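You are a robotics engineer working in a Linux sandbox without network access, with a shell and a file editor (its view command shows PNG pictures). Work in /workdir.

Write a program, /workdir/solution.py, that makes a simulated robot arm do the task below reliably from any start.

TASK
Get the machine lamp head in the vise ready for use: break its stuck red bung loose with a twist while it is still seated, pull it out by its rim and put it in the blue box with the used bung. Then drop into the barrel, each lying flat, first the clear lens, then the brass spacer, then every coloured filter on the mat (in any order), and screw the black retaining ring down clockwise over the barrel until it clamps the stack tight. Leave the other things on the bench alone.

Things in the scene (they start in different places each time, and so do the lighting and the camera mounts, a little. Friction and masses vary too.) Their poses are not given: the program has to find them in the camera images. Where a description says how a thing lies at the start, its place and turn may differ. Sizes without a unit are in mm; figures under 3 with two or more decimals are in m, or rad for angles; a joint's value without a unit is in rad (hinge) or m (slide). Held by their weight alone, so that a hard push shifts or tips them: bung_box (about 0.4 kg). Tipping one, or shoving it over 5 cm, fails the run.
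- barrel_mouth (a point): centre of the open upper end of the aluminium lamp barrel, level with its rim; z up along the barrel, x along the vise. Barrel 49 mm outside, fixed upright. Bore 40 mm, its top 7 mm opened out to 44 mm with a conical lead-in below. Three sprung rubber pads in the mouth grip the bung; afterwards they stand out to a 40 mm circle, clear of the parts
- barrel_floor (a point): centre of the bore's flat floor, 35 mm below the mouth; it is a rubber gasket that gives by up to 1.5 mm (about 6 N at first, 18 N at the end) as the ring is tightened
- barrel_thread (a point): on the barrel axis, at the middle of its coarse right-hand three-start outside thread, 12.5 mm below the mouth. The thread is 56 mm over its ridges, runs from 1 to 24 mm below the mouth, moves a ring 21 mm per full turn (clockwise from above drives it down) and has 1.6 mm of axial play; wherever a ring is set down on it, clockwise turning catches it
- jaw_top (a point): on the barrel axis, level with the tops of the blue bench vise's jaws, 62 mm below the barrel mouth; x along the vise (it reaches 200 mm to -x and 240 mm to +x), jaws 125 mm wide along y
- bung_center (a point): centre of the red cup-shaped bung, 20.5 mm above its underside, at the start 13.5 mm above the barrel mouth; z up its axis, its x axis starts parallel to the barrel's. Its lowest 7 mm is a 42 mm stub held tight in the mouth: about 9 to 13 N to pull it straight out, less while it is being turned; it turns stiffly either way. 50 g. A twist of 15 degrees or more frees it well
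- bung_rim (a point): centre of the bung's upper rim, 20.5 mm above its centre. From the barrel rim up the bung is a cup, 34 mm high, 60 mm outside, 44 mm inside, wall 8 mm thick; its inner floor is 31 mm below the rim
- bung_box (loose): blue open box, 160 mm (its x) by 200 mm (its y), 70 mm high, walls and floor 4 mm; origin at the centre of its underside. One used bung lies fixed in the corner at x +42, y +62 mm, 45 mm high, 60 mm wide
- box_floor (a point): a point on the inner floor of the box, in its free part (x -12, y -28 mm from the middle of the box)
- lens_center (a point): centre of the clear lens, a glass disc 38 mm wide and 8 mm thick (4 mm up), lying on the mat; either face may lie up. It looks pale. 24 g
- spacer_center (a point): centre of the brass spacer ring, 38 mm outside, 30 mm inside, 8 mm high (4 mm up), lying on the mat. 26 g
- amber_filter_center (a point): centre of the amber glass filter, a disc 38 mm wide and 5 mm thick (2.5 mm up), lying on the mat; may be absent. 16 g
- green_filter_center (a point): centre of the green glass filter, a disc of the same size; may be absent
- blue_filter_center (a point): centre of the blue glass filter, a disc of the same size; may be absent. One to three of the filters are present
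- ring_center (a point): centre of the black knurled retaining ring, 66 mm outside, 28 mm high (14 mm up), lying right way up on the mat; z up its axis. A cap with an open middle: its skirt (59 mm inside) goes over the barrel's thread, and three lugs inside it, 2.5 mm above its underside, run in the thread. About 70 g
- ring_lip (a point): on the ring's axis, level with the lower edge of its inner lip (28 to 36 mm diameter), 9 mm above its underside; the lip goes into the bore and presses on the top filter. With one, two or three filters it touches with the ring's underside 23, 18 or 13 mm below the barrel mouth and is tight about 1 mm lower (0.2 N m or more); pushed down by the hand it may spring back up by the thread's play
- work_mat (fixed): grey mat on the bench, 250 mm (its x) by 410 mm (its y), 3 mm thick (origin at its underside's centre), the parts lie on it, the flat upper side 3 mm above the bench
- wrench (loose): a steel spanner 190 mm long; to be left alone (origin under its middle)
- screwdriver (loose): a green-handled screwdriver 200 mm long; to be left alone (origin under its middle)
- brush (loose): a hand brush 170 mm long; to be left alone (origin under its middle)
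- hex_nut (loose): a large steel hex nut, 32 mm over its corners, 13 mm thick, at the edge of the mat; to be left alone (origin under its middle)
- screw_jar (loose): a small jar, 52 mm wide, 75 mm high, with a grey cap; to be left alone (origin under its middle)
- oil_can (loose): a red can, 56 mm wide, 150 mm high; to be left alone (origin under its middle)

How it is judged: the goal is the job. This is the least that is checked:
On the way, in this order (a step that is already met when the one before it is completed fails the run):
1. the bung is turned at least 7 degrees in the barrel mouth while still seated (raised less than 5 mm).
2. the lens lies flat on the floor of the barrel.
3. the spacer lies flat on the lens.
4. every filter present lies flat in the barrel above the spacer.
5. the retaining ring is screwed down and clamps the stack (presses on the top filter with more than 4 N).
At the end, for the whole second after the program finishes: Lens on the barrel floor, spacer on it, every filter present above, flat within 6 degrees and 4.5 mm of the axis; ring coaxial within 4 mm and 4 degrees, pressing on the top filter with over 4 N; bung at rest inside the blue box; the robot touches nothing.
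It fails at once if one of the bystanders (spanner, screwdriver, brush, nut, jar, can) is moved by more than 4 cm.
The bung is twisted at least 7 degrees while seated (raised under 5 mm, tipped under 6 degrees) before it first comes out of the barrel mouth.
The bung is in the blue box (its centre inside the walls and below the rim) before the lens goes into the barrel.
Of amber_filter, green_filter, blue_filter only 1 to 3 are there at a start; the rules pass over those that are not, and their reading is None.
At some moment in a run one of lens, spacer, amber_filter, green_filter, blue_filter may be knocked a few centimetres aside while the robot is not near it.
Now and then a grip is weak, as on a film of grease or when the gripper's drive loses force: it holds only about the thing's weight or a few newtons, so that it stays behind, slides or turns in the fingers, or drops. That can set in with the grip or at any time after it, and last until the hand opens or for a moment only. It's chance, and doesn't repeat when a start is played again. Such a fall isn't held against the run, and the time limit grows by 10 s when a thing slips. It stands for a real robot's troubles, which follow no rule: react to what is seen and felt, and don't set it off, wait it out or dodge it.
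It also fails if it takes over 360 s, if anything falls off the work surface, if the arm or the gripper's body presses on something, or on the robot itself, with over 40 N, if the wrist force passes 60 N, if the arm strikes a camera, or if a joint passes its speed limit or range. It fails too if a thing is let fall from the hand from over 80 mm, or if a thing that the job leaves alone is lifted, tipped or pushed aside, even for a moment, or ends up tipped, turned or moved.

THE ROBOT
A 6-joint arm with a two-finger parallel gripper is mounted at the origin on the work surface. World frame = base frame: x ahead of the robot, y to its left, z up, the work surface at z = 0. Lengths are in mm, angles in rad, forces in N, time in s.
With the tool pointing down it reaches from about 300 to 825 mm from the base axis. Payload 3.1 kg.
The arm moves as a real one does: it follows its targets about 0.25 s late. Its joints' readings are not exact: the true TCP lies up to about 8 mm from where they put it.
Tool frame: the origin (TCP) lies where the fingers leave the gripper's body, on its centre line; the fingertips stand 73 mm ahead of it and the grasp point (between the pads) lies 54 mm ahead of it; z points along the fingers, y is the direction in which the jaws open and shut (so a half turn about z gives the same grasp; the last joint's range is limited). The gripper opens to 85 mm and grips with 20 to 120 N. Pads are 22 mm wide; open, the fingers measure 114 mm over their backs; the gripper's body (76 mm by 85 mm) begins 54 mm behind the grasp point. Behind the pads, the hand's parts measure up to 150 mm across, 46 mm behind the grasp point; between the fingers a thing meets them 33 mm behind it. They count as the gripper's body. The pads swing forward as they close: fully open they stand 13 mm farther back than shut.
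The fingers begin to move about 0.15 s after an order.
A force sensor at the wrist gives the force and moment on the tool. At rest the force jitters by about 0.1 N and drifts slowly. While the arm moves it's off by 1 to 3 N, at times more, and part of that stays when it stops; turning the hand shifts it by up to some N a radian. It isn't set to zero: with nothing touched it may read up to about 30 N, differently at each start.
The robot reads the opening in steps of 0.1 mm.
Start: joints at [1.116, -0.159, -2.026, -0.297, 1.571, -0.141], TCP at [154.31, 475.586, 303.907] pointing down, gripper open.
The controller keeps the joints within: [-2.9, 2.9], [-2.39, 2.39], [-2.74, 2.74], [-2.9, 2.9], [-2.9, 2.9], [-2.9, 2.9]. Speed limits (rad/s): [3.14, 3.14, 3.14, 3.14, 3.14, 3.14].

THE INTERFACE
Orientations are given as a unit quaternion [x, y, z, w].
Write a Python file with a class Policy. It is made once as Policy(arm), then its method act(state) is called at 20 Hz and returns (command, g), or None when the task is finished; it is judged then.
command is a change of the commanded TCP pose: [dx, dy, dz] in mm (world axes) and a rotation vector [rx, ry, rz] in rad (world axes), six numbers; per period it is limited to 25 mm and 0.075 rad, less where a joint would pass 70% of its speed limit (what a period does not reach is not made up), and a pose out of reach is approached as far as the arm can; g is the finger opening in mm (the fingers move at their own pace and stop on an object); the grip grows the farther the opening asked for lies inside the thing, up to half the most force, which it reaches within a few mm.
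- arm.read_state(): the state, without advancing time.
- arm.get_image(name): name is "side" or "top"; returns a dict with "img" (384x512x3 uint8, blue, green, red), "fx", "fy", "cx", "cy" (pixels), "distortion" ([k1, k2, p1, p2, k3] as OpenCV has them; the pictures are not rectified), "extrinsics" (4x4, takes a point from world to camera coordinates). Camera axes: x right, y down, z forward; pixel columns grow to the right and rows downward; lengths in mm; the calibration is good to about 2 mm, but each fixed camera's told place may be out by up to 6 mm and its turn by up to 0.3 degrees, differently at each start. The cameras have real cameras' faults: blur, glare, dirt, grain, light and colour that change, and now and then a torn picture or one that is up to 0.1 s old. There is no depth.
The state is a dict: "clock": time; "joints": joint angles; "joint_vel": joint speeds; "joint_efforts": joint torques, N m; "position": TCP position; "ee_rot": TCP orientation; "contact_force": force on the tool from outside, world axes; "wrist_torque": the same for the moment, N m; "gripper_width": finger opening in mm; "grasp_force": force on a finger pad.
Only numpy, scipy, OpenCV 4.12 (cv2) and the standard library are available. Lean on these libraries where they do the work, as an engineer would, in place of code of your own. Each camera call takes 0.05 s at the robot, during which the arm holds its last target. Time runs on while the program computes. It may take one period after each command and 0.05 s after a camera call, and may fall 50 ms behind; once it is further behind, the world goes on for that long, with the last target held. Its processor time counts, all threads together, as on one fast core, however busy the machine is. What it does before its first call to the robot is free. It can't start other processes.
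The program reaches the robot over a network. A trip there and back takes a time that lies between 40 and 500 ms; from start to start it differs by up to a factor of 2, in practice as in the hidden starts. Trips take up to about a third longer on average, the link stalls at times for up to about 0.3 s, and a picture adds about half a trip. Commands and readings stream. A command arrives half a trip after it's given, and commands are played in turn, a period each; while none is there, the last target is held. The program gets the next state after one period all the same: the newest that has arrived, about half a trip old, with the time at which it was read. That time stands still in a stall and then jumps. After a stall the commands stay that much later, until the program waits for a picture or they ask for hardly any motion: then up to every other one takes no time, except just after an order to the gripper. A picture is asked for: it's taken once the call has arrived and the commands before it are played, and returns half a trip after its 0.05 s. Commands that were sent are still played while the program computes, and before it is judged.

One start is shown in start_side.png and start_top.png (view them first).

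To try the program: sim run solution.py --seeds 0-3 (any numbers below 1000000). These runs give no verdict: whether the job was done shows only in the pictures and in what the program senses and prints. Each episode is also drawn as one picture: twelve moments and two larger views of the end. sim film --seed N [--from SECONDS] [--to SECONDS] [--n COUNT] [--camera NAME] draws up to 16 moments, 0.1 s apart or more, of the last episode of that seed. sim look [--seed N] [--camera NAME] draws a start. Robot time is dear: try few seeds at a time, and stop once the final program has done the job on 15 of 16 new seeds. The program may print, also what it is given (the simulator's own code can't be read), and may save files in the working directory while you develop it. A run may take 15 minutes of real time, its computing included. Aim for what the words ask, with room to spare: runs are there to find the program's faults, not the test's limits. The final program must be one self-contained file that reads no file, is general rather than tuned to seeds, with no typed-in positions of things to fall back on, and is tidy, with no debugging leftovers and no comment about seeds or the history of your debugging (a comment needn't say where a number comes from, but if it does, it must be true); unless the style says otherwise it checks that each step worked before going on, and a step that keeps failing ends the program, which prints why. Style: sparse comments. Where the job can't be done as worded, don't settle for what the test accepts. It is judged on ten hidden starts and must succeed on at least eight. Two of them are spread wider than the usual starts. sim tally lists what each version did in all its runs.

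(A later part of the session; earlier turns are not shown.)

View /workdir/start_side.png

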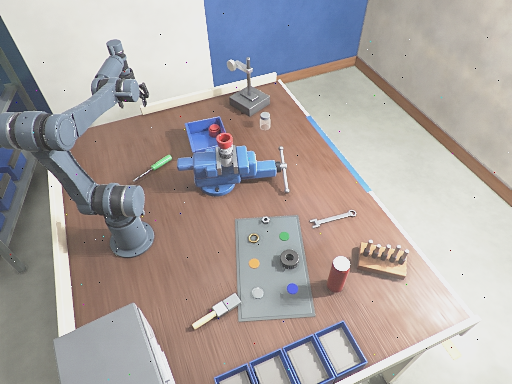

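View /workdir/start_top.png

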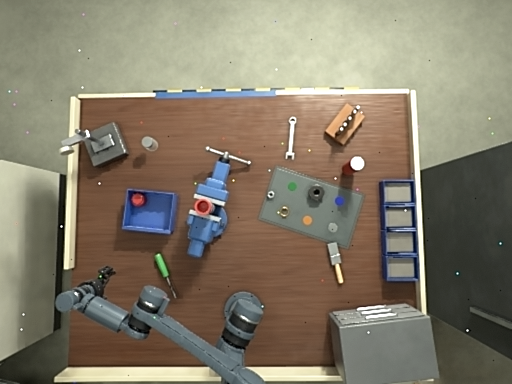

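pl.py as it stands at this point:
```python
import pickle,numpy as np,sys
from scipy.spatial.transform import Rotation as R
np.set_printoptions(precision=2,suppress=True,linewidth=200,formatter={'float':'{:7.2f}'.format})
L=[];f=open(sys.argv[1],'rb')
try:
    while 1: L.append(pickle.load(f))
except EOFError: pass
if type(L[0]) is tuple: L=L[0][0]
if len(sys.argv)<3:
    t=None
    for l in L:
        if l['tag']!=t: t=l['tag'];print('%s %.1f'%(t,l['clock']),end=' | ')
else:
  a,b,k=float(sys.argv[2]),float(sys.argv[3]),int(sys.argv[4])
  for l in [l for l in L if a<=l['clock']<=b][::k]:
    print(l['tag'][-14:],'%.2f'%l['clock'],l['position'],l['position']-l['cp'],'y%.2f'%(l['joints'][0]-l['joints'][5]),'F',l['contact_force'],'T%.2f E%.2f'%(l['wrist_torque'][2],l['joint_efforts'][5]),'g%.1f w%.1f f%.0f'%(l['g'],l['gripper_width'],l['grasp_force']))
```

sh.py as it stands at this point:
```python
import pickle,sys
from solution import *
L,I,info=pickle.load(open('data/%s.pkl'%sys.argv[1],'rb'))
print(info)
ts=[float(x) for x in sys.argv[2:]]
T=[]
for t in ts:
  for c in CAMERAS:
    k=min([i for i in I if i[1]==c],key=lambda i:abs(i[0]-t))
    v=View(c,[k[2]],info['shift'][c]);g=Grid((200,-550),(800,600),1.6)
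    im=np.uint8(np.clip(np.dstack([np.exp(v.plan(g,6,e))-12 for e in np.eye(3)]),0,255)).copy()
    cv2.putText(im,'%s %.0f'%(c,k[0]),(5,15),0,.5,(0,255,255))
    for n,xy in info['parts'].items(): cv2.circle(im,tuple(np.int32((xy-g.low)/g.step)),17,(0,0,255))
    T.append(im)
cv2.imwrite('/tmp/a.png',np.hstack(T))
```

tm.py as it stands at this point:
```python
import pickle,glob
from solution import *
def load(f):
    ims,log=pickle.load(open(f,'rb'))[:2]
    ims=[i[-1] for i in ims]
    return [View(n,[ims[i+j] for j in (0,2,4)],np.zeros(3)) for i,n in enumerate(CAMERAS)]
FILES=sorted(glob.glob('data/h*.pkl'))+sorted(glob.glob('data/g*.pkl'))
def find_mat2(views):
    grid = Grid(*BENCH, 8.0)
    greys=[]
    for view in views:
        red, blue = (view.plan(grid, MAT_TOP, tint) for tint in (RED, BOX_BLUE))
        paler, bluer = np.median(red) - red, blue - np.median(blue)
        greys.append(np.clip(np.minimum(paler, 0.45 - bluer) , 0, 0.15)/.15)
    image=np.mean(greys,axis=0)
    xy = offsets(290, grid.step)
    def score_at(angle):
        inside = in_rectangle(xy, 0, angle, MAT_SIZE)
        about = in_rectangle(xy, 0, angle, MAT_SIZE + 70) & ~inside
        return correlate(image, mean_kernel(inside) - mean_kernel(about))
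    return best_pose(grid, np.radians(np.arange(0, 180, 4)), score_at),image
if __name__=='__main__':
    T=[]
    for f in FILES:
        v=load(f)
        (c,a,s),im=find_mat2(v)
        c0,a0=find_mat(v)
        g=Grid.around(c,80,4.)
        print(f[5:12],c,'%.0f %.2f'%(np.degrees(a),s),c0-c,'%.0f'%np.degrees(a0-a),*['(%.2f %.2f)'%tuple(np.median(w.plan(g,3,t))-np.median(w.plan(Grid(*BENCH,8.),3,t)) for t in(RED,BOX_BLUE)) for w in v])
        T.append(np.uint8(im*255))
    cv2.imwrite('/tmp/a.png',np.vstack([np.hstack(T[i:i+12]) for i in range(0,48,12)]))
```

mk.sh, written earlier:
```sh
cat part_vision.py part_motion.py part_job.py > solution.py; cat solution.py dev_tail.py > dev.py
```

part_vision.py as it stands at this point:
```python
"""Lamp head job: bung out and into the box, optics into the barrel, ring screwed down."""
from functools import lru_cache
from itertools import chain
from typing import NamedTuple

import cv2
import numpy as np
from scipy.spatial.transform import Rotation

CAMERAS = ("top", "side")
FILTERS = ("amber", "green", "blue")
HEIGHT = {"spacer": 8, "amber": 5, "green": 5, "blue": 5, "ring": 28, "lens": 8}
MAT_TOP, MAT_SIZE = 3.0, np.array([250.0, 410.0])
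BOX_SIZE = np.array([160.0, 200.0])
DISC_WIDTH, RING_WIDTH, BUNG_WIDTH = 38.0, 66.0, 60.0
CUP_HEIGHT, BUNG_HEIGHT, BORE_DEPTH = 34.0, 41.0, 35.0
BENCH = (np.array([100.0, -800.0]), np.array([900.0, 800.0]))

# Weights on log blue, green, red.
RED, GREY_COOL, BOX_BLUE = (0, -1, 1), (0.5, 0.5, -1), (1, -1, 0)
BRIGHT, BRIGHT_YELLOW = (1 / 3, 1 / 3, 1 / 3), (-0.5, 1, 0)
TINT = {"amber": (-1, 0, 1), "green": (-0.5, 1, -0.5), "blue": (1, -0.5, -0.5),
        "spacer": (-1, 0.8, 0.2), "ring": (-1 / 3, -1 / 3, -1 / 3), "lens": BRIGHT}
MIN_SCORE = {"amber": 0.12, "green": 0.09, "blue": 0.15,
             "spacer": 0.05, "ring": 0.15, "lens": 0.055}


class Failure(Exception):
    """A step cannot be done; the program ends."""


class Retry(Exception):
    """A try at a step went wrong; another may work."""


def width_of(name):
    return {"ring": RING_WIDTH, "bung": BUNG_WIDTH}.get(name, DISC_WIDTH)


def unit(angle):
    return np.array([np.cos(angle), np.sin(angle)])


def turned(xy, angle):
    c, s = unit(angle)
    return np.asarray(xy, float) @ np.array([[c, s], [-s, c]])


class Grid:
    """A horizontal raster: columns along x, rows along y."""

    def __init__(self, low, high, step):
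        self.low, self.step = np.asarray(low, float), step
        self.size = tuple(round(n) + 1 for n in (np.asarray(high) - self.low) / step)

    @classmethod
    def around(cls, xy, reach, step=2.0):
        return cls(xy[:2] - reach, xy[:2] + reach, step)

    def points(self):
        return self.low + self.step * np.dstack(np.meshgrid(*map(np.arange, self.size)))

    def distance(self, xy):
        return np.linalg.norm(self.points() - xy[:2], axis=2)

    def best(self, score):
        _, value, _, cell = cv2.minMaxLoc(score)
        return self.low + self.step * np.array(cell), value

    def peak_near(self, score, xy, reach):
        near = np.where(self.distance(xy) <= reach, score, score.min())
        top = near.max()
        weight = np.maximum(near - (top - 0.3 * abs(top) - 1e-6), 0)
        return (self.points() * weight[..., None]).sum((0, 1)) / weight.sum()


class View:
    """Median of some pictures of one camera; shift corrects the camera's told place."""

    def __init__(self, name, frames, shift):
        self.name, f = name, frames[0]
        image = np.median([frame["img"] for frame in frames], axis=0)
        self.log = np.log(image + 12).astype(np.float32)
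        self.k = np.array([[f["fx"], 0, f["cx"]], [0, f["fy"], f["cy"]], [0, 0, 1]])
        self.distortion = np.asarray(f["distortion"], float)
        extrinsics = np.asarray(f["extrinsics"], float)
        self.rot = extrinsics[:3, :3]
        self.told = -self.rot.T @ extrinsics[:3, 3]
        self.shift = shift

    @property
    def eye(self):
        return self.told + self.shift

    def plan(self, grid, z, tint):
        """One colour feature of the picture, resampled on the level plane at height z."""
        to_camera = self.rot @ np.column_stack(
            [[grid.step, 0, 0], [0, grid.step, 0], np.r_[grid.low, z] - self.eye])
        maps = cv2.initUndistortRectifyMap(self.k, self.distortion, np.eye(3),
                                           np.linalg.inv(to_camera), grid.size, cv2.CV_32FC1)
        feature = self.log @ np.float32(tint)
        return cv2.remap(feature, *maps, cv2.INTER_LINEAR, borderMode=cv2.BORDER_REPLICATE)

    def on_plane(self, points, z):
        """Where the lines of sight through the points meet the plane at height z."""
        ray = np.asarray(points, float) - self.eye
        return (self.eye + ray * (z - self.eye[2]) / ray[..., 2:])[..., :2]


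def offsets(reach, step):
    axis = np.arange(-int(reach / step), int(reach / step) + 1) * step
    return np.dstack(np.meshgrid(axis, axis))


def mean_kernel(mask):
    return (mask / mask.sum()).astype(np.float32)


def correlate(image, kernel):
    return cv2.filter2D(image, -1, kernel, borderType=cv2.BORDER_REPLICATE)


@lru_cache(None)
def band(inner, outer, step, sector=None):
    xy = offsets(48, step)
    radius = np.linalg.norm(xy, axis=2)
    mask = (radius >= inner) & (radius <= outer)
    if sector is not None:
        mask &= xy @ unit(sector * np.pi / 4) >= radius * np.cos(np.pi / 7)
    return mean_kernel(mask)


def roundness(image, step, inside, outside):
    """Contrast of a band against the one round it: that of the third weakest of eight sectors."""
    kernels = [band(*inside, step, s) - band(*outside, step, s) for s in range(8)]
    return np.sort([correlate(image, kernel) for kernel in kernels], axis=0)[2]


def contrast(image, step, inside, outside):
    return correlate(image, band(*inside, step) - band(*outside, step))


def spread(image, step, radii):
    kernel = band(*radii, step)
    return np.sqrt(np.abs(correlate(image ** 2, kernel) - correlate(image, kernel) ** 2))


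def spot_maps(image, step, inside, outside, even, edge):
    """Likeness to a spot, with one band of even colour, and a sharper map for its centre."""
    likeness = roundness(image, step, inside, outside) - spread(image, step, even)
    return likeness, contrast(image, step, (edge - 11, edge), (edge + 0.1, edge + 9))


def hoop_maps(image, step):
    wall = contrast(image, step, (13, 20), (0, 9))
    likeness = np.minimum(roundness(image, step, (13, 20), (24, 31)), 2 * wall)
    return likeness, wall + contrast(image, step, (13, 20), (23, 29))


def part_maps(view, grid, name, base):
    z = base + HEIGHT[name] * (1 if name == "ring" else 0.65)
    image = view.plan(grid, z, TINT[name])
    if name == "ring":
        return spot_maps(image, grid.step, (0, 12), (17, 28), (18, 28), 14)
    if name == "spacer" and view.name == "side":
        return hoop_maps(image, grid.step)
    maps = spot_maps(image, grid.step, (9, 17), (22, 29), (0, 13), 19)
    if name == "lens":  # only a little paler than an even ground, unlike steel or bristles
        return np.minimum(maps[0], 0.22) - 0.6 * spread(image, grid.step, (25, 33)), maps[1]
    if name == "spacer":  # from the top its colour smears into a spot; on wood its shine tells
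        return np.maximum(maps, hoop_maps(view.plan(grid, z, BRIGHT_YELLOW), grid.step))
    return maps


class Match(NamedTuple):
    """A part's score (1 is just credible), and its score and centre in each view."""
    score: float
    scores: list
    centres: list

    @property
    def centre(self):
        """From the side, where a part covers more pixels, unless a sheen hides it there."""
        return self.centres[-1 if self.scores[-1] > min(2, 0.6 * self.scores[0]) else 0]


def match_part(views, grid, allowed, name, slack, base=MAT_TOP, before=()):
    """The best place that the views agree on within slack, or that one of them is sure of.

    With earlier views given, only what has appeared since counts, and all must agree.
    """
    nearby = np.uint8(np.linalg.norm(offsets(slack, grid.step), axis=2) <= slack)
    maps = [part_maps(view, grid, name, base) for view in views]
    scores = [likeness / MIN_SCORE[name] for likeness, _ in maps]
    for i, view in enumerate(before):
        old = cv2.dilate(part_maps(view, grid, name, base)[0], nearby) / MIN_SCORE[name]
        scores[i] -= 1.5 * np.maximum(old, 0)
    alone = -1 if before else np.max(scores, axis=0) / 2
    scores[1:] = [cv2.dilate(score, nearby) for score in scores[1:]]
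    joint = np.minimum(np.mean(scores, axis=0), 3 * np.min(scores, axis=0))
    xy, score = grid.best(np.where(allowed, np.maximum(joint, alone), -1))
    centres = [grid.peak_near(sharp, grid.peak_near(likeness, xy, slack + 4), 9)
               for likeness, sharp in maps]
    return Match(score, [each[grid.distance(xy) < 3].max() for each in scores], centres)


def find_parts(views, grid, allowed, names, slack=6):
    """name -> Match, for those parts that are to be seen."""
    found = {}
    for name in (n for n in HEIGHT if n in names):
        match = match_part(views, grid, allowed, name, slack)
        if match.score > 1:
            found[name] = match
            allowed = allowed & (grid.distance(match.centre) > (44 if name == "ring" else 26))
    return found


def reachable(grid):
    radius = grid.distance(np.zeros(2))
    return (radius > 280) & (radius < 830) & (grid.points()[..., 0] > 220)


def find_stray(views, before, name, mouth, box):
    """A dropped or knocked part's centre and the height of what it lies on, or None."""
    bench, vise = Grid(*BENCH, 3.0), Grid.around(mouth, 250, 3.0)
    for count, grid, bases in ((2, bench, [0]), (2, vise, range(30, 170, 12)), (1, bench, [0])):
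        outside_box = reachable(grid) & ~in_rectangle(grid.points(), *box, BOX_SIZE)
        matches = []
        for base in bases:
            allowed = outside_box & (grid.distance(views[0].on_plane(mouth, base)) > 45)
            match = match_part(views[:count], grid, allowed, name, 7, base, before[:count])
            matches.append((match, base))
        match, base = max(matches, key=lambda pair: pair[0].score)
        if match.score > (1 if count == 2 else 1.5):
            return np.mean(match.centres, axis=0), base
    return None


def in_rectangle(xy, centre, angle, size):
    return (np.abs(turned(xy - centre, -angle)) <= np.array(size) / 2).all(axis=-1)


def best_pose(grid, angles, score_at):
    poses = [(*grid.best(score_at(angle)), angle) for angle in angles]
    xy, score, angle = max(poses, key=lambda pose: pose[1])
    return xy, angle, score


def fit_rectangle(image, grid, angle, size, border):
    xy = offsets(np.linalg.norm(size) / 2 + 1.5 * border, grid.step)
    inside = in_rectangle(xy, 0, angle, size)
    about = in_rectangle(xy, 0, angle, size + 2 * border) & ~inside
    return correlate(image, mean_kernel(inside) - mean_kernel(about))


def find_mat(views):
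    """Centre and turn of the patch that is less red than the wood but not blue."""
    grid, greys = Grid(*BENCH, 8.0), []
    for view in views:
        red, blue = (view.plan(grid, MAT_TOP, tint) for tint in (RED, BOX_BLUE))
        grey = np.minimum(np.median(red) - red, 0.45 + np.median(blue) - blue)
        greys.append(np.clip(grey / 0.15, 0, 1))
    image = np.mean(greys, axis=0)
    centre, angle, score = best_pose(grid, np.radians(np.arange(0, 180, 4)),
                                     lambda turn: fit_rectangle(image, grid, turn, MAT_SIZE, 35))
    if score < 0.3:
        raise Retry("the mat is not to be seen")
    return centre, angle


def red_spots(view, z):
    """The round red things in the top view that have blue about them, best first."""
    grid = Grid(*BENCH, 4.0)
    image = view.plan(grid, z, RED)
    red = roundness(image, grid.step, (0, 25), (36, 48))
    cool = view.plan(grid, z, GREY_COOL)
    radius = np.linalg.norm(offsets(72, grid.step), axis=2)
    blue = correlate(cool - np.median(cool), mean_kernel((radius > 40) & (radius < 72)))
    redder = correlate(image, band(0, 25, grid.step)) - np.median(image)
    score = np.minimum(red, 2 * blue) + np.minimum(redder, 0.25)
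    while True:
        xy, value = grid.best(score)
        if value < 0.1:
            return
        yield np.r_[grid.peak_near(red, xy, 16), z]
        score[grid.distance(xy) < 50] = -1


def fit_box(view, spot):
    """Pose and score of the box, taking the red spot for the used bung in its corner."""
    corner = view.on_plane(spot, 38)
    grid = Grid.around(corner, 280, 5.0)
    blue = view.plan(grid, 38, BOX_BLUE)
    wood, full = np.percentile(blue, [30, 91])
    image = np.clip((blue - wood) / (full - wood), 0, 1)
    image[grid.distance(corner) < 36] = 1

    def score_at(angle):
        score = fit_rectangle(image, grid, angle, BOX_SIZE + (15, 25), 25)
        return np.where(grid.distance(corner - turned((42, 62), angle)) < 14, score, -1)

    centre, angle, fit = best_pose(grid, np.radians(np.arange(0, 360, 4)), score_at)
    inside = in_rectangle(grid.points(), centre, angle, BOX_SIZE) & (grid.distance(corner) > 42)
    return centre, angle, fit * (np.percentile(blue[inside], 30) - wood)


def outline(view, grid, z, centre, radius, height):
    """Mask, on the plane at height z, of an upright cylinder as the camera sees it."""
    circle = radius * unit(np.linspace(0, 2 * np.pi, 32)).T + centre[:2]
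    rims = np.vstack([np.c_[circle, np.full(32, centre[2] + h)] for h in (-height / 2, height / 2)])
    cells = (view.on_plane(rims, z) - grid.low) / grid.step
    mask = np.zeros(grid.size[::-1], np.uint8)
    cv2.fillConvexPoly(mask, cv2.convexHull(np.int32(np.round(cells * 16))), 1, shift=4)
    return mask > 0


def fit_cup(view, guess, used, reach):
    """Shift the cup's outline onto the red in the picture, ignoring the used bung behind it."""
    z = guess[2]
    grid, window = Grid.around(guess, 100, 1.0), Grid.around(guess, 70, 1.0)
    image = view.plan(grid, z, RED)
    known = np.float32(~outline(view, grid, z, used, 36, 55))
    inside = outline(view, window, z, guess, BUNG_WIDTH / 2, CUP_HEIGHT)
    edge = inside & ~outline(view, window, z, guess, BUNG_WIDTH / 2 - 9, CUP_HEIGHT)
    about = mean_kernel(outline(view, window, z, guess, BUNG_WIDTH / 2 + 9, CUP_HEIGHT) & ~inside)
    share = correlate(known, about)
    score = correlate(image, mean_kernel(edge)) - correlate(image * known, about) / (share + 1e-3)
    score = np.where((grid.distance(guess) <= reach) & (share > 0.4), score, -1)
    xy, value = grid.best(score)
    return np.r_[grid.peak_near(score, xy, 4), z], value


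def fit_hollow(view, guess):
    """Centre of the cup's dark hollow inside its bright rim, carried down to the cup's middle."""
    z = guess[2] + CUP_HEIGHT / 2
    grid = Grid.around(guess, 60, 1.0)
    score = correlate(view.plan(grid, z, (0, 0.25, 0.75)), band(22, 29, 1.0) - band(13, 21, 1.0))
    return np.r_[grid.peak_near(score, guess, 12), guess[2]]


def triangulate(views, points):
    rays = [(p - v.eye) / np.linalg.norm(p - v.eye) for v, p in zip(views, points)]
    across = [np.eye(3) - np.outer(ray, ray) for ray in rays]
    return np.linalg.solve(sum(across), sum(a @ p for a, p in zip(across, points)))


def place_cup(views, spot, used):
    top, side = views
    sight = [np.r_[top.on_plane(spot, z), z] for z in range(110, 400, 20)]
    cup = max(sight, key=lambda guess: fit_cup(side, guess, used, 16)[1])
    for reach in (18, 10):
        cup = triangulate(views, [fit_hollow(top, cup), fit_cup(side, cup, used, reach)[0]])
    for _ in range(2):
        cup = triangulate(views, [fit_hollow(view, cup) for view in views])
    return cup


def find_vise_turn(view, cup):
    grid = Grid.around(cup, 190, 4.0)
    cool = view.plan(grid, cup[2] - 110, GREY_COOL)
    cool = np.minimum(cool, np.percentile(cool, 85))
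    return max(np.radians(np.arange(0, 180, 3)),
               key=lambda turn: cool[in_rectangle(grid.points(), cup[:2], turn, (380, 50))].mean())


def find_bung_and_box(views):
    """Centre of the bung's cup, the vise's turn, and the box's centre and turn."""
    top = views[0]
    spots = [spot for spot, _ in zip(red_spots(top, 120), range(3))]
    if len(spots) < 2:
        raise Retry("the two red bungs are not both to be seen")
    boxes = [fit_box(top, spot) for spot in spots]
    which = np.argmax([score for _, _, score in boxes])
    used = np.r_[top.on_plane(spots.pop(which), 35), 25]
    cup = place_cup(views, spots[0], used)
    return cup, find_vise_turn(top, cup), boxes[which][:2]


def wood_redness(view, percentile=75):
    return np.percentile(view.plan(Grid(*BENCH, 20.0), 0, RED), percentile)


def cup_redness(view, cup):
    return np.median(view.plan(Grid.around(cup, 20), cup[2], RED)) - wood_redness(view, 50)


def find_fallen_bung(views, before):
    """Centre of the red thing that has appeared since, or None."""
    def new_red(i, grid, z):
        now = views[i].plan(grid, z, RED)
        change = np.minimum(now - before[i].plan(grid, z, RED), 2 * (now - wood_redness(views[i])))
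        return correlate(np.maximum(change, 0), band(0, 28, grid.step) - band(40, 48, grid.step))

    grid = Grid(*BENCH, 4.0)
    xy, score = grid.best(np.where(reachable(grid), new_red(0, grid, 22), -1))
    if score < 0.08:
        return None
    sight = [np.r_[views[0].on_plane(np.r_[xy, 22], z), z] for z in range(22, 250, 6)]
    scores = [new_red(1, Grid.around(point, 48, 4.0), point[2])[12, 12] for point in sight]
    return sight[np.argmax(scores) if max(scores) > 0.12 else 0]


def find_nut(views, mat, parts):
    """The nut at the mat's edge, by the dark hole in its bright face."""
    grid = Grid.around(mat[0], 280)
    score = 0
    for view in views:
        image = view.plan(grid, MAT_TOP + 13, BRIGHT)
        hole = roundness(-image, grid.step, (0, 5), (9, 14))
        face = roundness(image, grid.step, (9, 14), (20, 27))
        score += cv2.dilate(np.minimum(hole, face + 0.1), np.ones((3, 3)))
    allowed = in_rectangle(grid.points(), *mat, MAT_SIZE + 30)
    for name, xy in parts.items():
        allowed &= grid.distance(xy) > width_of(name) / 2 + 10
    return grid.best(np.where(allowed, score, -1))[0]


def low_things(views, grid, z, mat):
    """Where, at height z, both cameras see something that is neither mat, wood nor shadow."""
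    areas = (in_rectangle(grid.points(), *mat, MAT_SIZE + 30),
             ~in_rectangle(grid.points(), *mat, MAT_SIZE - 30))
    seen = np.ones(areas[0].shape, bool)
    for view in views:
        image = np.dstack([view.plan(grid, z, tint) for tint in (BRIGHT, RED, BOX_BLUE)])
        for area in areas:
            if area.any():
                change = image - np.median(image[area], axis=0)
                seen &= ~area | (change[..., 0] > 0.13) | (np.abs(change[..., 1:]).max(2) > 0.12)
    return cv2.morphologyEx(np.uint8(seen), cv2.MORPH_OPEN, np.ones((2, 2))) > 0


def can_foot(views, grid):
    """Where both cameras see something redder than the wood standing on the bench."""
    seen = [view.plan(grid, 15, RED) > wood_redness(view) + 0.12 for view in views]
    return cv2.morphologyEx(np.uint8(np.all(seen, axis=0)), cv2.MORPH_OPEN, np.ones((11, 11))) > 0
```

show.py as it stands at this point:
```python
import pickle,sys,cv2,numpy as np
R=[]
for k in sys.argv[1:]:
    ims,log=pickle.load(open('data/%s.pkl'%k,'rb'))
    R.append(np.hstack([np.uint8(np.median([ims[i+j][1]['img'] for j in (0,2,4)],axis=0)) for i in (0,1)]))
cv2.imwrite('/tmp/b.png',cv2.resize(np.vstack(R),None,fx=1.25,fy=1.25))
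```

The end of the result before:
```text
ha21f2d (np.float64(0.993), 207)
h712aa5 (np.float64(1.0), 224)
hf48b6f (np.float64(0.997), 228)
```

```bash
cd /workdir && sim run dev.py --seeds 207,224,228 2>&1 | tail -40
```

```text
seed 207: ran (244.88 s, 5.22 s of it while the program computed)
  peaks (forces smoothed over 0.04 s; joint_speed as a share of its limit): {'wrist_N': 27.94, 'joint_speed': 0.59}
  printed:
    log 327986d
    Done: the stack is in the barrel and the ring is tight.
    log r327986d axis-cup [-4.9 -4.3] mouth 210.1 vis-mouth -2.9 level 1.6 shift [7.4 6.3] [4.4 1.5]
    20s:13.8 35s:14.8 54s:- 91s:18.9 102s:8.0 119s:3.2 131s:8.2 147s:- 159s:7.8 174s:3.2 185s:8.0 199s:3.0 211s:- 226s:5.0 242s:8.2
seed 224: ran (266.6 s, 6.38 s of it while the program computed)
  peaks (forces smoothed over 0.04 s; joint_speed as a share of its limit): {'wrist_N': 29.5, 'joint_speed': 0.51}
  printed:
    log 32798e6
    135 s, putting in the amber: a finger came down on something
    Done: the stack is in the barrel and the ring is tight.
    log r32798e6 axis-cup [-3.2  3.2] mouth 210.1 vis-mouth 3.3 level 1.6 shift [ 1.3 -0.4] [8.  1.1]
    17s:13.5 34s:- 71s:12.7 82s:8.2 99s:3.2 109s:7.9 124s:- 135s:19.6 150s:8.2 162s:7.9 177s:3.1 188s:8.0 201s:3.0 211s:7.9 224s:3.1 236s:- 250s:5.8 264s:13.3
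seed 228: ran (267.44 s, 6.71 s of it while the program computed)
  peaks (forces smoothed over 0.04 s; joint_speed as a share of its limit): {'wrist_N': 30.62, 'joint_speed': 0.45}
  printed:
    log 3279813
    110 s, putting in the spacer: the spacer slipped from the fingers
    Done: the stack is in the barrel and the ring is tight.
    log r3279813 axis-cup [-6.9 -4.9] mouth 210.0 vis-mouth -6.2 level 1.6 shift [3.2 7.5] [ 4.  10.7]
    16s:13.5 33s:- 66s:22.2 77s:8.1 93s:3.3 105s:8.1 125s:8.1 141s:- 151s:7.8 165s:3.1 176s:8.1 190s:3.1 202s:8.1 213s:7.8 226s:3.1 237s:- 251s:8.5 265s:13.0
seed 207 drawn, picture: /workdir/pics/film_107_207.png
seed 224 drawn, picture: /workdir/pics/film_107_224.png
seed 228 drawn, picture: /workdir/pics/film_107_228.png
3 run
```

View /workdir/pics/film_107_224.png

```bash
cd /workdir && python3 pl.py data/r327986d.pkl | head -90; python3 sh.py r32798e6 127 130 140
```

View /tmp/a.png

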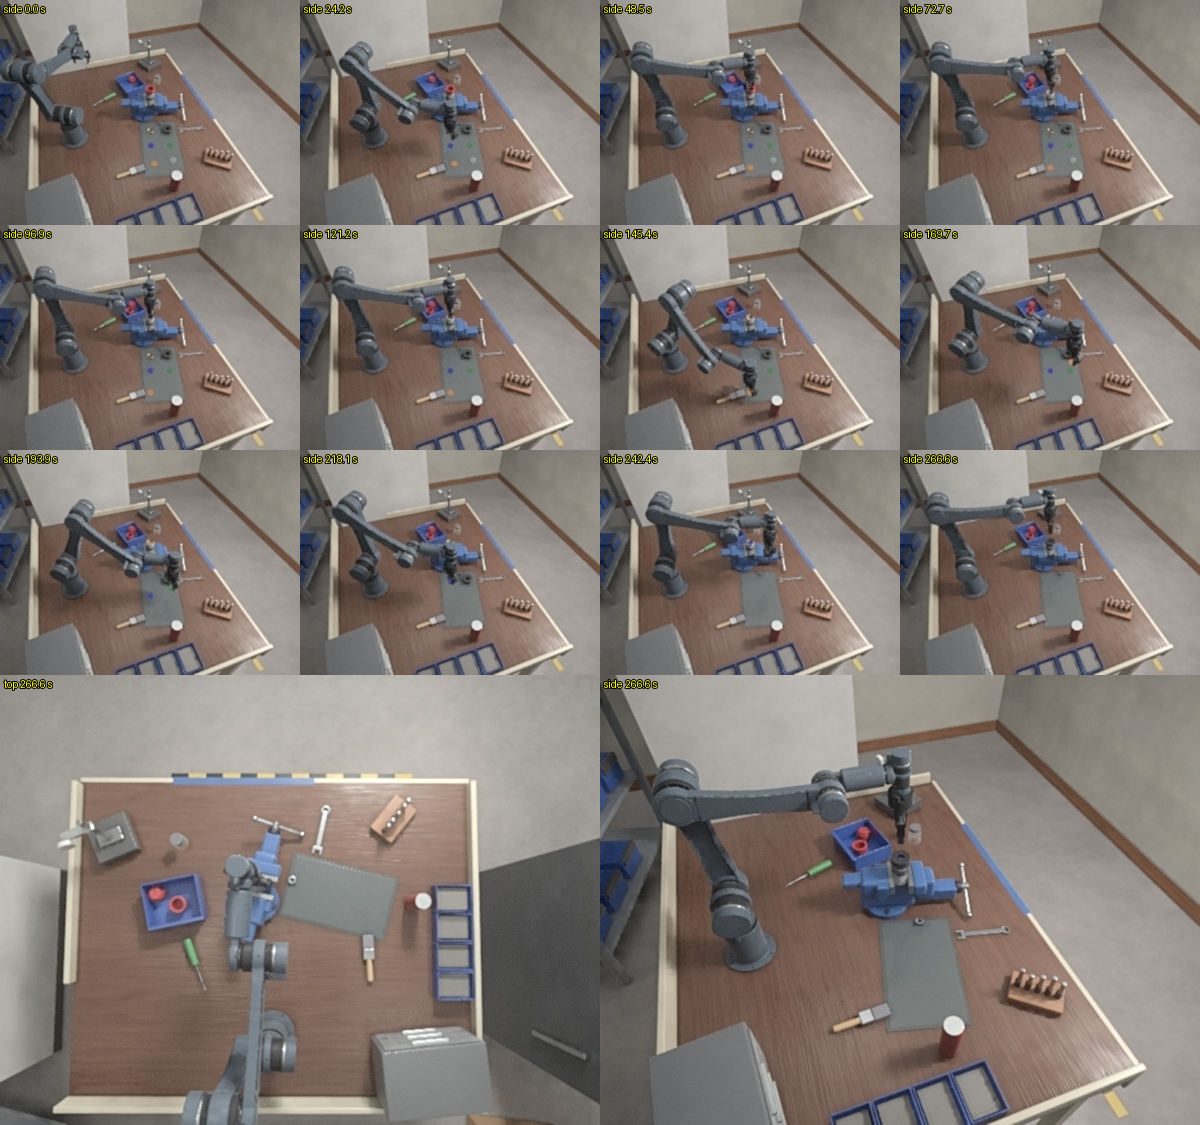

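```text
survey 0.0 | calibrate.pick.travel.move 0.0 | calibrate.pick.settle 9.8 | calibrate.pick.reach_for.move 10.3 | calibrate.pick.reach_for.touch.touch 11.5 | calibrate.pick.reach_for.touch.touch.wait 12.3 | calibrate.pick.reach_for.touch.touch 12.5 | calibrate.pick.reach_for.touch.touch.back_off 19.7 | calibrate.pick.reach_for.move 19.8 | calibrate.pick.pinch.settle 20.1 | calibrate.pick.pinch.grip.fingers 20.9 | calibrate.pick.holding.travel.move 21.8 | calibrate.pick.settle 26.6 | calibrate.pick.fingers 27.6 | calibrate.pick.reach_for.move 28.3 | calibrate.pick.reach_for.touch.touch 28.4 | calibrate.pick.reach_for.touch.touch.wait 29.6 | calibrate.pick.reach_for.touch.touch 29.8 | calibrate.pick.reach_for.touch.touch.back_off 35.4 | calibrate.pick.reach_for.move 35.4 | calibrate.pick.pinch.settle 35.7 | calibrate.pick.pinch.grip.fingers 36.5 | calibrate.pick.fingers 37.4 | calibrate.pick.move 38.2 | calibrate.pick.pinch.settle 39.9 | calibrate.pick.pinch.grip.fingers 40.5 | calibrate.fingers 41.4 | calibrate.move 41.9 | calibrate.settle 42.8 | remove_bung.fingers 43.3 | remove_bung.free_bung.travel.move 45.0 | remove_bung.free_bung.touch.touch 48.5 | remove_bung.free_bung.touch.touch.wait 49.3 | remove_bung.free_bung.touch.touch 49.5 | remove_bung.free_bung.grip_bung.grip_fixed.settle 53.7 | remove_bung.free_bung.grip_bung.grip_fixed.fingers 53.8 | remove_bung.free_bung.grip_bung.grip_fixed.wait 54.1 | remove_bung.free_bung.grip_bung.grip_fixed 54.3 | remove_bung.free_bung.grip_bung.grip_fixed.move 56.0 | remove_bung.free_bung.grip_bung.grip_fixed.settle 56.2 | remove_bung.free_bung.grip_bung.grip_fixed.grip.fingers 57.0 | remove_bung.free_bung.grip_bung.grip_fixed.wait 57.7 | remove_bung.free_bung.fingers 58.0 | remove_bung.free_bung.move 58.6 | remove_bung.free_bung.grip_bung.grip_fixed.settle 60.2 | remove_bung.free_bung.grip_bung.grip_fixed.wait 60.9 | remove_bung.free_bung.grip_bung.grip_fixed 61.0 | remove_bung.free_bung.grip_bung.grip_fixed.grip.fingers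 64.5 | remove_bung.free_bung.grip_bung.grip_fixed.wait 65.1 | remove_bung.free_bung.twist 65.4 | remove_bung.free_bung.fingers 67.8 | remove_bung.free_bung.move 68.2 | remove_bung.free_bung.grip_bung.grip_fixed.settle 68.4 | remove_bung.free_bung.grip_bung.grip_fixed.wait 69.7 | remove_bung.free_bung.grip_bung.grip_fixed 69.9 | remove_bung.free_bung.grip_bung.grip_fixed.grip.fingers 70.9 | remove_bung.free_bung.grip_bung.grip_fixed.wait 71.5 | remove_bung.free_bung.holding 71.9 | remove_bung.holding.travel.move 74.3 | remove_bung.holding.settle 77.4 | remove_bung.fingers 78.1 | remove_bung.look_from_afar.travel.move 78.6 | remove_bung.look_from_afar.settle 81.7 | find_mouth.travel.move 82.2 | find_mouth.touch.touch 87.7 | find_mouth.touch.touch.wait 88.6 | find_mouth.touch.touch 88.7 | find_mouth.touch.touch.back_off 90.9 | insert.bring.locate.travel.move 91.0 | insert.bring.locate.settle 91.5 | insert.bring.pick.travel.move 91.9 | insert.bring.pick.settle 96.4 | insert.bring.pick.reach_for.move 96.9 | insert.bring.pick.reach_for.touch.touch 97.7 | insert.bring.pick.reach_for.touch.touch.wait 98.7 | insert.bring.pick.reach_for.touch.touch 98.8 | insert.bring.pick.reach_for.touch.touch.back_off 101.6 | insert.bring.pick.reach_for.move 101.6 | insert.bring.pick.pinch.settle 101.8 | insert.bring.pick.pinch.grip.fingers 102.7 | insert.bring.pick.fingers 103.4 | insert.bring.pick.move 104.0 | insert.bring.pick.pinch.settle 105.7 | insert.bring.pick.pinch.grip.fingers 106.3 | insert.bring.holding 107.1 | insert.fingers 111.2 | insert.move 112.4 | insert.touch.touch 112.4 | insert.touch.touch.wait 112.6 | insert.touch.touch 112.8 | insert.touch.touch.back_off 119.0 | insert.bring.locate.travel.move 119.1 | insert.bring.locate.settle 119.7 | insert.bring.pick.travel.move 120.3 | insert.bring.pick.settle 125.8 | insert.bring.pick.reach_for.move 126.3 | insert.bring.pick.reach_for.touch.touch 127.5 | insert.bring.pick.reach_for.touch.touch.wait 128.3 | insert.bring.pick.reach_for.touch.touch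 128.5 | insert.bring.pick.reach_for.touch.touch.back_off 131.2 | insert.bring.pick.reach_for.move 131.2 | insert.bring.pick.pinch.settle 131.4 | insert.bring.pick.pinch.grip.fingers 132.5 | insert.bring.pick.fingers 133.3 | insert.bring.pick.move 133.9 | insert.bring.pick.pinch.settle 135.6 | insert.bring.pick.pinch.grip.fingers 136.2 | insert.bring.holding 136.9 | insert.fingers 141.0 | insert.move 142.2 | insert.touch.touch 142.3 | insert.touch.touch.wait 142.4 | insert.touch.touch 142.6 | insert.bring.locate.travel.move 147.1 | insert.bring.locate.settle 147.7 | insert.bring.pick.travel.move 148.2 | insert.bring.pick.settle 153.1 | insert.bring.pick.reach_for.move 153.6 | insert.bring.pick.reach_for.touch.touch 154.7 | insert.bring.pick.reach_for.touch.touch.wait 155.6 | insert.bring.pick.reach_for.touch.touch 155.8 | insert.bring.pick.reach_for.touch.touch.back_off 158.6 | insert.bring.pick.reach_for.move 158.7 | insert.bring.pick.pinch.settle 158.8 | insert.bring.pick.pinch.grip.fingers 159.8 | insert.bring.pick.fingers 160.6 | insert.bring.pick.move 161.2 | insert.bring.pick.pinch.settle 162.9 | insert.bring.pick.pinch.grip.fingers 163.6 | insert.bring.holding 164.3 | insert.fingers 169.0 | insert.move 170.3 | insert.touch.touch 170.3 | insert.touch.touch.wait 170.5 | insert.touch.touch 170.7 | insert.touch.touch.back_off 174.3 | insert.bring.locate.travel.move 174.3 | insert.bring.locate.settle 174.9 | insert.bring.pick.travel.move 175.4 | insert.bring.pick.settle 179.8 | insert.bring.pick.reach_for.move 180.3 | insert.bring.pick.reach_for.touch.touch 181.1 | insert.bring.pick.reach_for.touch.touch.wait 182.0 | insert.bring.pick.reach_for.touch.touch 182.2 | insert.bring.pick.reach_for.touch.touch.back_off 184.8 | insert.bring.pick.reach_for.move 184.8 | insert.bring.pick.pinch.settle 185.0 | insert.bring.pick.pinch.grip.fingers 186.0 | insert.bring.pick.fingers 186.8 | insert.bring.pick.move 187.4 | insert.bring.pick.pinch.settle 189.1 | insert.bring.pick.pinch.grip.fingers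 189.7 | insert.bring.holding 190.5 | insert.fingers 194.9 | insert.move 196.2 | insert.touch.touch 196.2 | insert.touch.touch.wait 196.3 | insert.touch.touch 196.5 | insert.touch.touch.back_off 199.2 | set_ring.bring.locate.travel.move 199.2 | set_ring.bring.locate.settle 199.7 | set_ring.bring.pick.travel.move 200.2 | set_ring.bring.pick.settle 204.8 | set_ring.bring.pick.reach_for.move 205.3 | set_ring.bring.pick.reach_for.touch.touch 206.3 | set_ring.bring.pick.reach_for.touch.touch.wait 207.2 | set_ring.bring.pick.reach_for.touch.touch 207.4 | set_ring.bring.pick.pinch.settle 211.1 | set_ring.bring.pick.pinch.grip.fingers 211.2 | set_ring.bring.pick.fingers 211.9 | set_ring.bring.pick.move 212.5 | set_ring.bring.pick.pinch.settle 214.2 | set_ring.bring.pick.pinch.grip.fingers 214.9 | set_ring.bring.holding 215.7 | set_ring.touch.touch 221.2 | set_ring.touch.touch.wait 221.3 | set_ring.touch.touch 221.4 | set_ring.touch.touch.back_off 226.3 | tighten.screw 226.4 | tighten.screw.wait 232.5 | tighten.feel_ring.fingers 233.2 | tighten.feel_ring.move 233.8 | tighten.feel_ring.settle 234.3 | tighten.feel_ring.fingers 235.0 | tighten.feel_ring.touch.touch 235.6 | tighten.feel_ring.touch.touch.wait 235.8 | tighten.feel_ring.touch.touch 236.0 | tighten.feel_ring.touch.touch.back_off 241.8 | move 241.9 | settle 242.7 |  243.3 | {'shift': {'top': array([ 1.3237888 , -0.40668738,  0.        ]), 'side': array([8.03014544, 1.06685551, 0.        ])}, 'cup': array([537.00777141,  47.68896782, 230.4618193 ]), 'axis': array([533.82313218,  50.93244895]), 'mouth': np.float64(210.11795073269758), 'level': np.float64(1.5857608424513359), 'box': (array([480.79456356, 369.93008439]), np.float64(0.20943951023931956)), 'mat': (array([ 504.67696712, -239.66991594]), np.float64(2.9321531433504737)), 'parts': {'ring': array([ 596.74676415, -136.53815108])}}
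```

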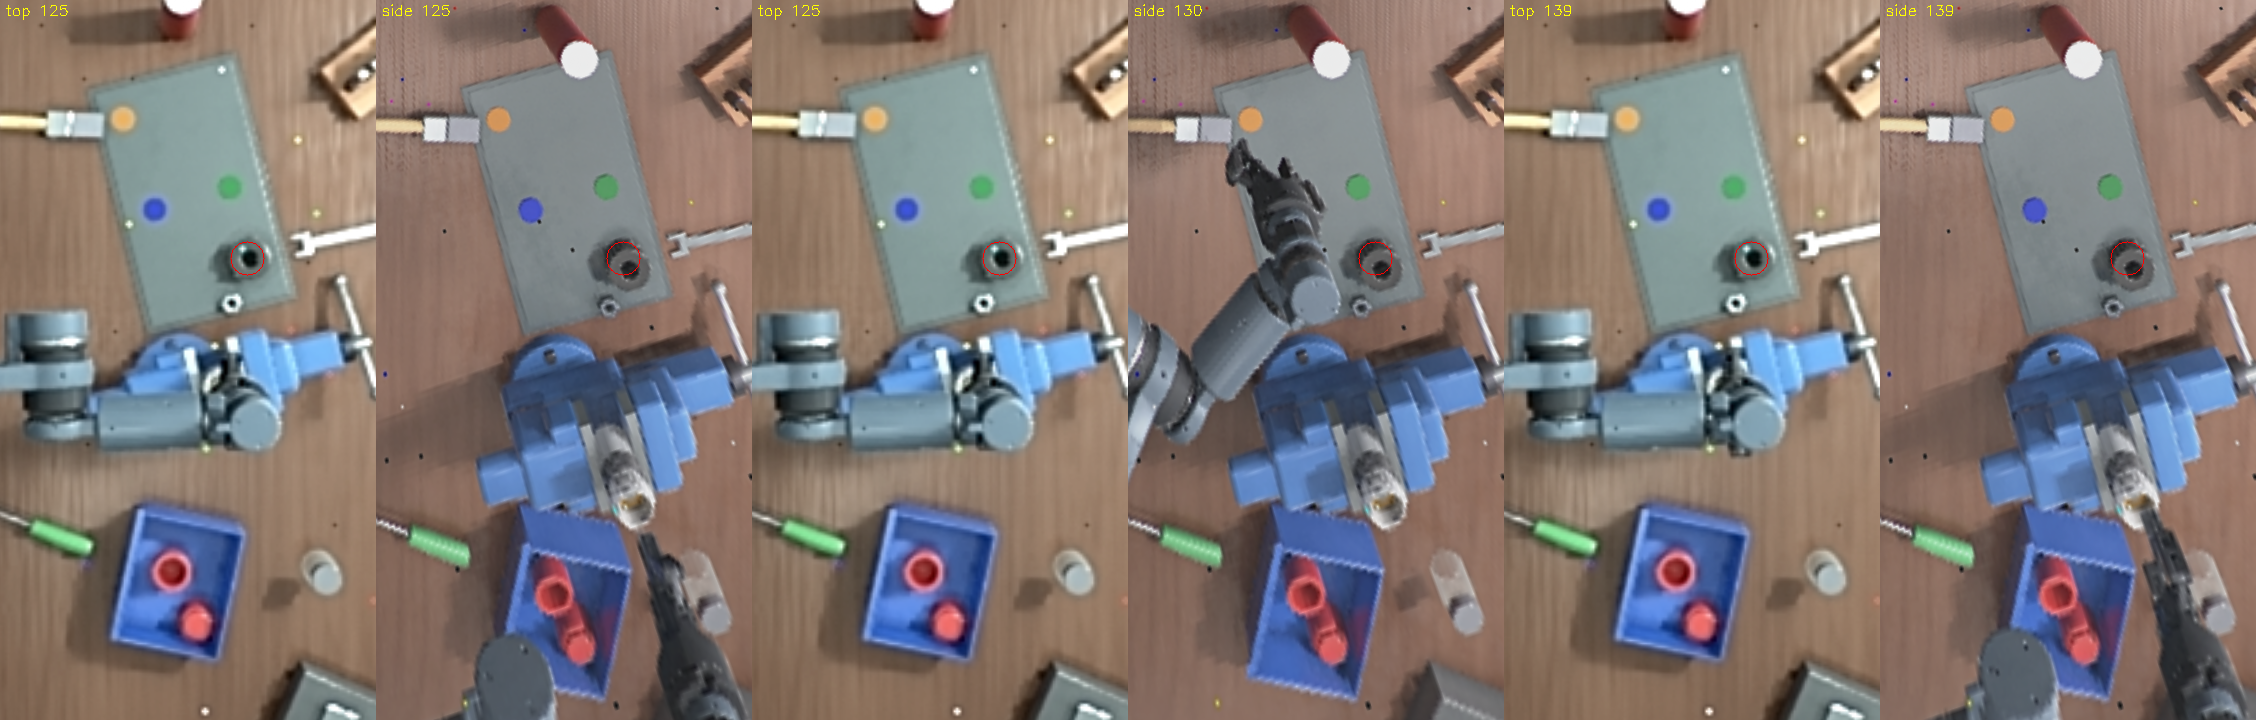

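```bash
cd /workdir && python3 - <<'E'
s=open('part_vision.py').read()
def rep(a,b):
    global s
    assert a in s,a
    s=s.replace(a,b)
rep('''    return cv2.morphologyEx(np.uint8(seen), cv2.MORPH_OPEN, np.ones((2, 2))) > 0
''','''    seen = cv2.morphologyEx(np.uint8(seen), cv2.MORPH_OPEN, np.ones((2, 2))) > 0
    # a grey thing that reaches on to the mat's edge is lost there against the mat
    beside = cv2.morphologyEx(np.uint8(seen & ~areas[0]), cv2.MORPH_OPEN, np.ones((5, 5)))
    reach = np.uint8(np.linalg.norm(offsets(22, grid.step), axis=2) <= 22)
    return seen | (cv2.dilate(beside, reach) > 0) & areas[0]
''')
open('part_vision.py','w').write(s)
E
sh mk.sh; cat > to.py <<'E'
from tm import *
T=[]
log,ims,info=pickle.load(open('data/r32798e6.pkl','rb'))
S=[([View(n,[i for t,m,i in ims if m==n and 124<t<127],info['shift'][n]) for n in CAMERAS],info['mat'])]
for k in 'kadf9a6 h8c17a8 h830658 hef7153 k1966fa k402363 k33d133 h0c64ab ha21f2d h34e317 kb70747 k6c3e4b hc55330'.split():
    v=load('data/%s.pkl'%k);mat=find_mat(v)
    g=Grid.around(mat[0],245); al=in_rectangle(g.points(),*mat,MAT_SIZE-40)
    fo=find_parts(v,g,al,['spacer',*FILTERS],30)
    gap=np.median([m.centres[0]-m.centres[1] for n,m in fo.items() if n in FILTERS],axis=0)
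    v[0].shift[:2]-=gap/2; v[1].shift[:2]+=gap/2
    S.append((v,mat))
for v,mat in S:
    g=Grid(mat[0]-(220,270),mat[0]+(220,270),2.)
    m=low_things(v,g,9,mat)
    im=np.uint8(np.clip(np.dstack([np.exp(v[0].plan(g,9,e))-12 for e in np.eye(3)]),0,255)).copy()
    cv2.drawContours(im,cv2.findContours(np.uint8(m),cv2.RETR_LIST,cv2.CHAIN_APPROX_NONE)[0],-1,(0,0,255))
    T.append(im)
cv2.imwrite('/tmp/a.png',cv2.resize(np.vstack([np.hstack(T[:7]),np.hstack(T[7:])]),None,fx=1.3,fy=1.3))
E
python3 to.py; (python3 tv6.py h; python3 tv6.py k) | grep -E 'C|FAIL'; python3 to.py
```

View /tmp/a.png

```text
15 ha21f2d z226 0.67 0.28 0.24 sp2.8 am3.4C gr1.5 ri3.9 le1.3
5 k33d133 z231 0.82 0.42 0.41 sp3.2 bl3.9C ri7.2 le2.6
```

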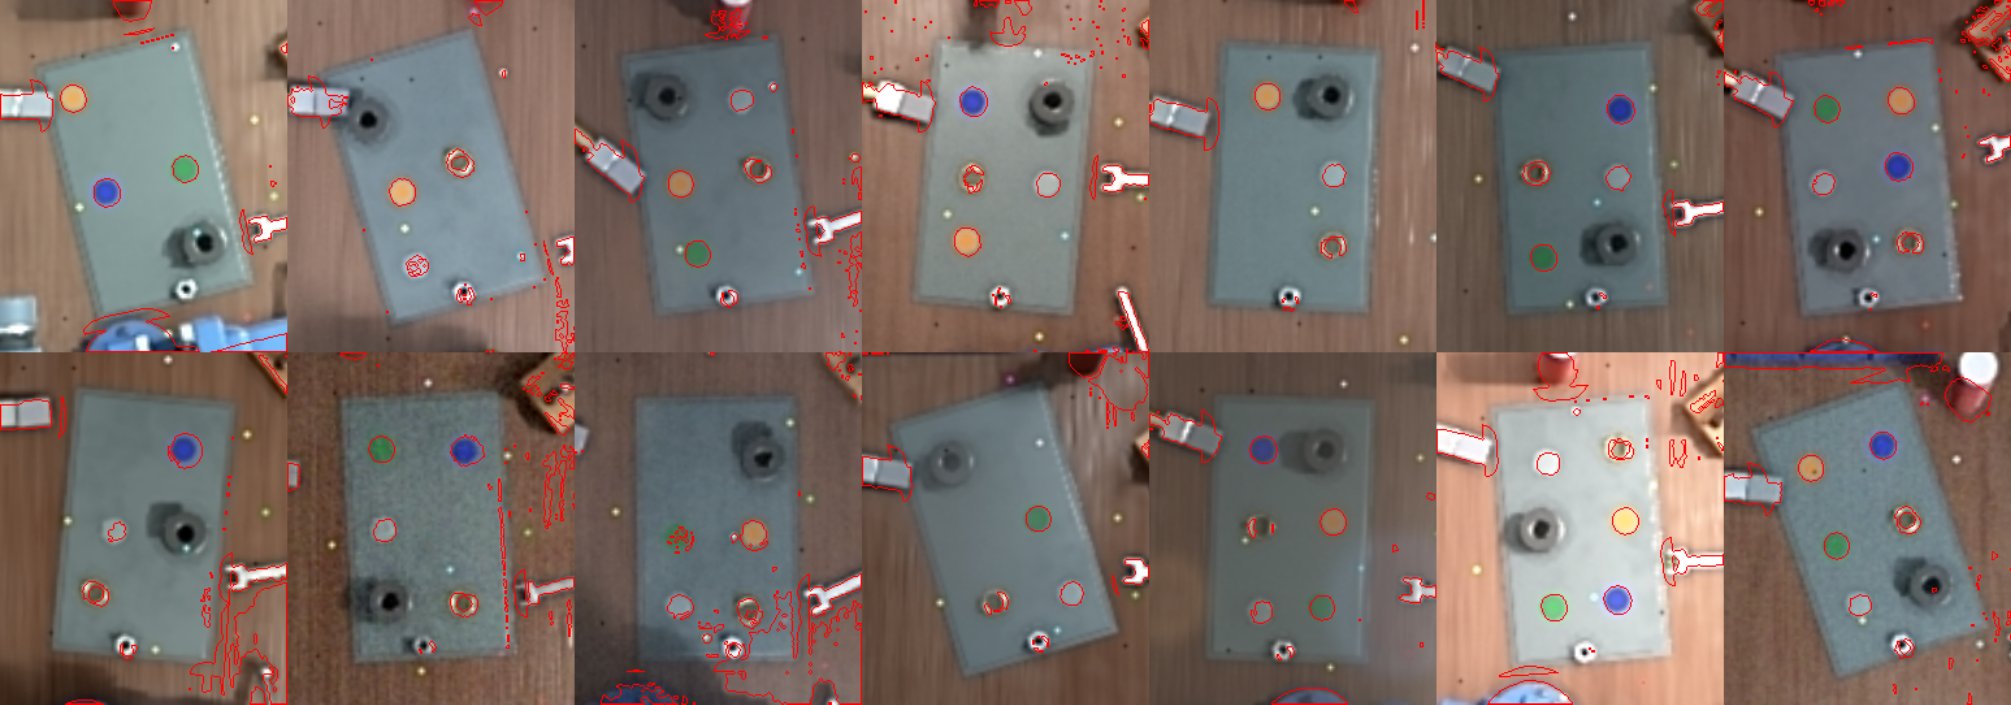

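```bash
cd /workdir && cat > tq.py <<'E'
from tm import *
T=[]
FILES=sorted(glob.glob('data/[hk]*.pkl'))
for f in FILES:
    ims,log=pickle.load(open(f,'rb'))
    class A:
        k=0
        def get_image(s,n): s.k+=1; return ims[(s.k-1)%6][1]
    p=Policy(A());p.hand=Hand(log[-1])
    for _ in p.survey():pass
    g=Grid(p.mat[0]-(220,270),p.mat[0]+(220,270),2.)
    c=can_foot(p.views,g)
    n=cv2.connectedComponentsWithStats(np.uint8(c))
    print(f[5:12],[(int(s[4]),(g.low+2*ce-p.mat[0]).round().tolist()) for s,ce in zip(n[2][1:],n[3][1:]) if min(np.linalg.norm(g.low+2*ce-q) for q in p.parts.values())>12], 'amber' in p.parts and bool(c[g.distance(p.parts['amber'])<10].any()))
    if f[5:12] in('ha21f2d','k33d133'):
        name='amber' if f[5]=='h' else 'blue'
        g=Grid.around(p.parts[name],150)
        lo,hi=p.obstacles(g,name,p.parts[name],3)
        im=np.uint8(np.clip(np.dstack([np.exp(p.views[0].plan(g,9,e))-12 for e in np.eye(3)]),0,255)).copy()
        im[lo]=(0,255,0);im[hi]=(0,0,255);T.append(im)
cv2.imwrite('/tmp/a.png',cv2.resize(np.hstack(T),None,fx=3,fy=3))
E
python3 tq.py
```

View /tmp/a.png

```text
h000137 [] False
h0c64ab [] False
h177c0e [(571, [34.0, -250.0])] False
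h34e317 [(382, [121.0, -256.0])] False
h5283d9 [(729, [141.0, -240.0])] False
h6ec9ee [] False
h712aa5 [(331, [-19.0, -258.0])] False
h714ff4 [] False
h7531f9 [] False
h830658 [] False
h8c17a8 [] False
h957119 [(610, [156.0, -207.0])] False
h9867ec [(708, [166.0, -199.0])] False
h9be976 [(565, [45.0, -248.0])] False
ha0796e [(332, [-43.0, -259.0])] False
ha21f2d [] False
ha908e0 [(572, [51.0, -239.0])] False
haf2348 [(516, [-155.0, -228.0])] False
hb7cf83 [(525, [-36.0, -253.0])] False
hb7e793 [] False
hb8bfa8 [(506, [-187.0, -236.0])] False
hc1acbd [(563, [-76.0, -250.0])] False
hc55330 [(650, [148.0, -200.0])] False
hc953ed [(346, [-188.0, -217.0])] False
hce99a5 [(444, [39.0, -254.0])] False
hdb1d65 [] False
heade36 [(204, [-118.0, -261.0])] False
hef7153 [] False
hf0e760 [(442, [-197.0, -120.0])] False
hf48b6f [(215, [153.0, -261.0])] False
hfeab87 [] False
hfeef3d [] False
k0fc54e [] False
k1966fa [] False
k1973df [] False
k1d9791 [] False
k2a876c [(96, [165.0, -264.0])] False
k33d133 [] False
k3ccecd [] False
k402363 [] False
k44a427 [] False
k4a3580 [] False
k4ae092 [(374, [179.0, -129.0])] False
k5a62ce [] False
k64b1db [] False
k64d433 [] False
k6c3e4b [(510, [-41.0, -243.0])] False
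k6c7c21 [] False
k7793fe [(709, [174.0, -232.0])] False
k7a58b9 [] False
k8ab6e4 [] False
kaa9009 [] False
kad0490 [] False
kadf9a6 [(103, [86.0, -264.0])] False
kb0bdc8 [(199, [-206.0, -82.0])] False
kb70747 [] False
kb8e1e9 [] False
kc193d3 [] False
kc4b041 [(285, [-83.0, -255.0])] False
kdbb9ce [] False
ke0cc5f [(591, [-42.0, -250.0])] False
ke2522f [(385, [-60.0, -256.0])] False
kfc2c3c [(388, [-117.0, -257.0])] False
kfde477 [] False
```

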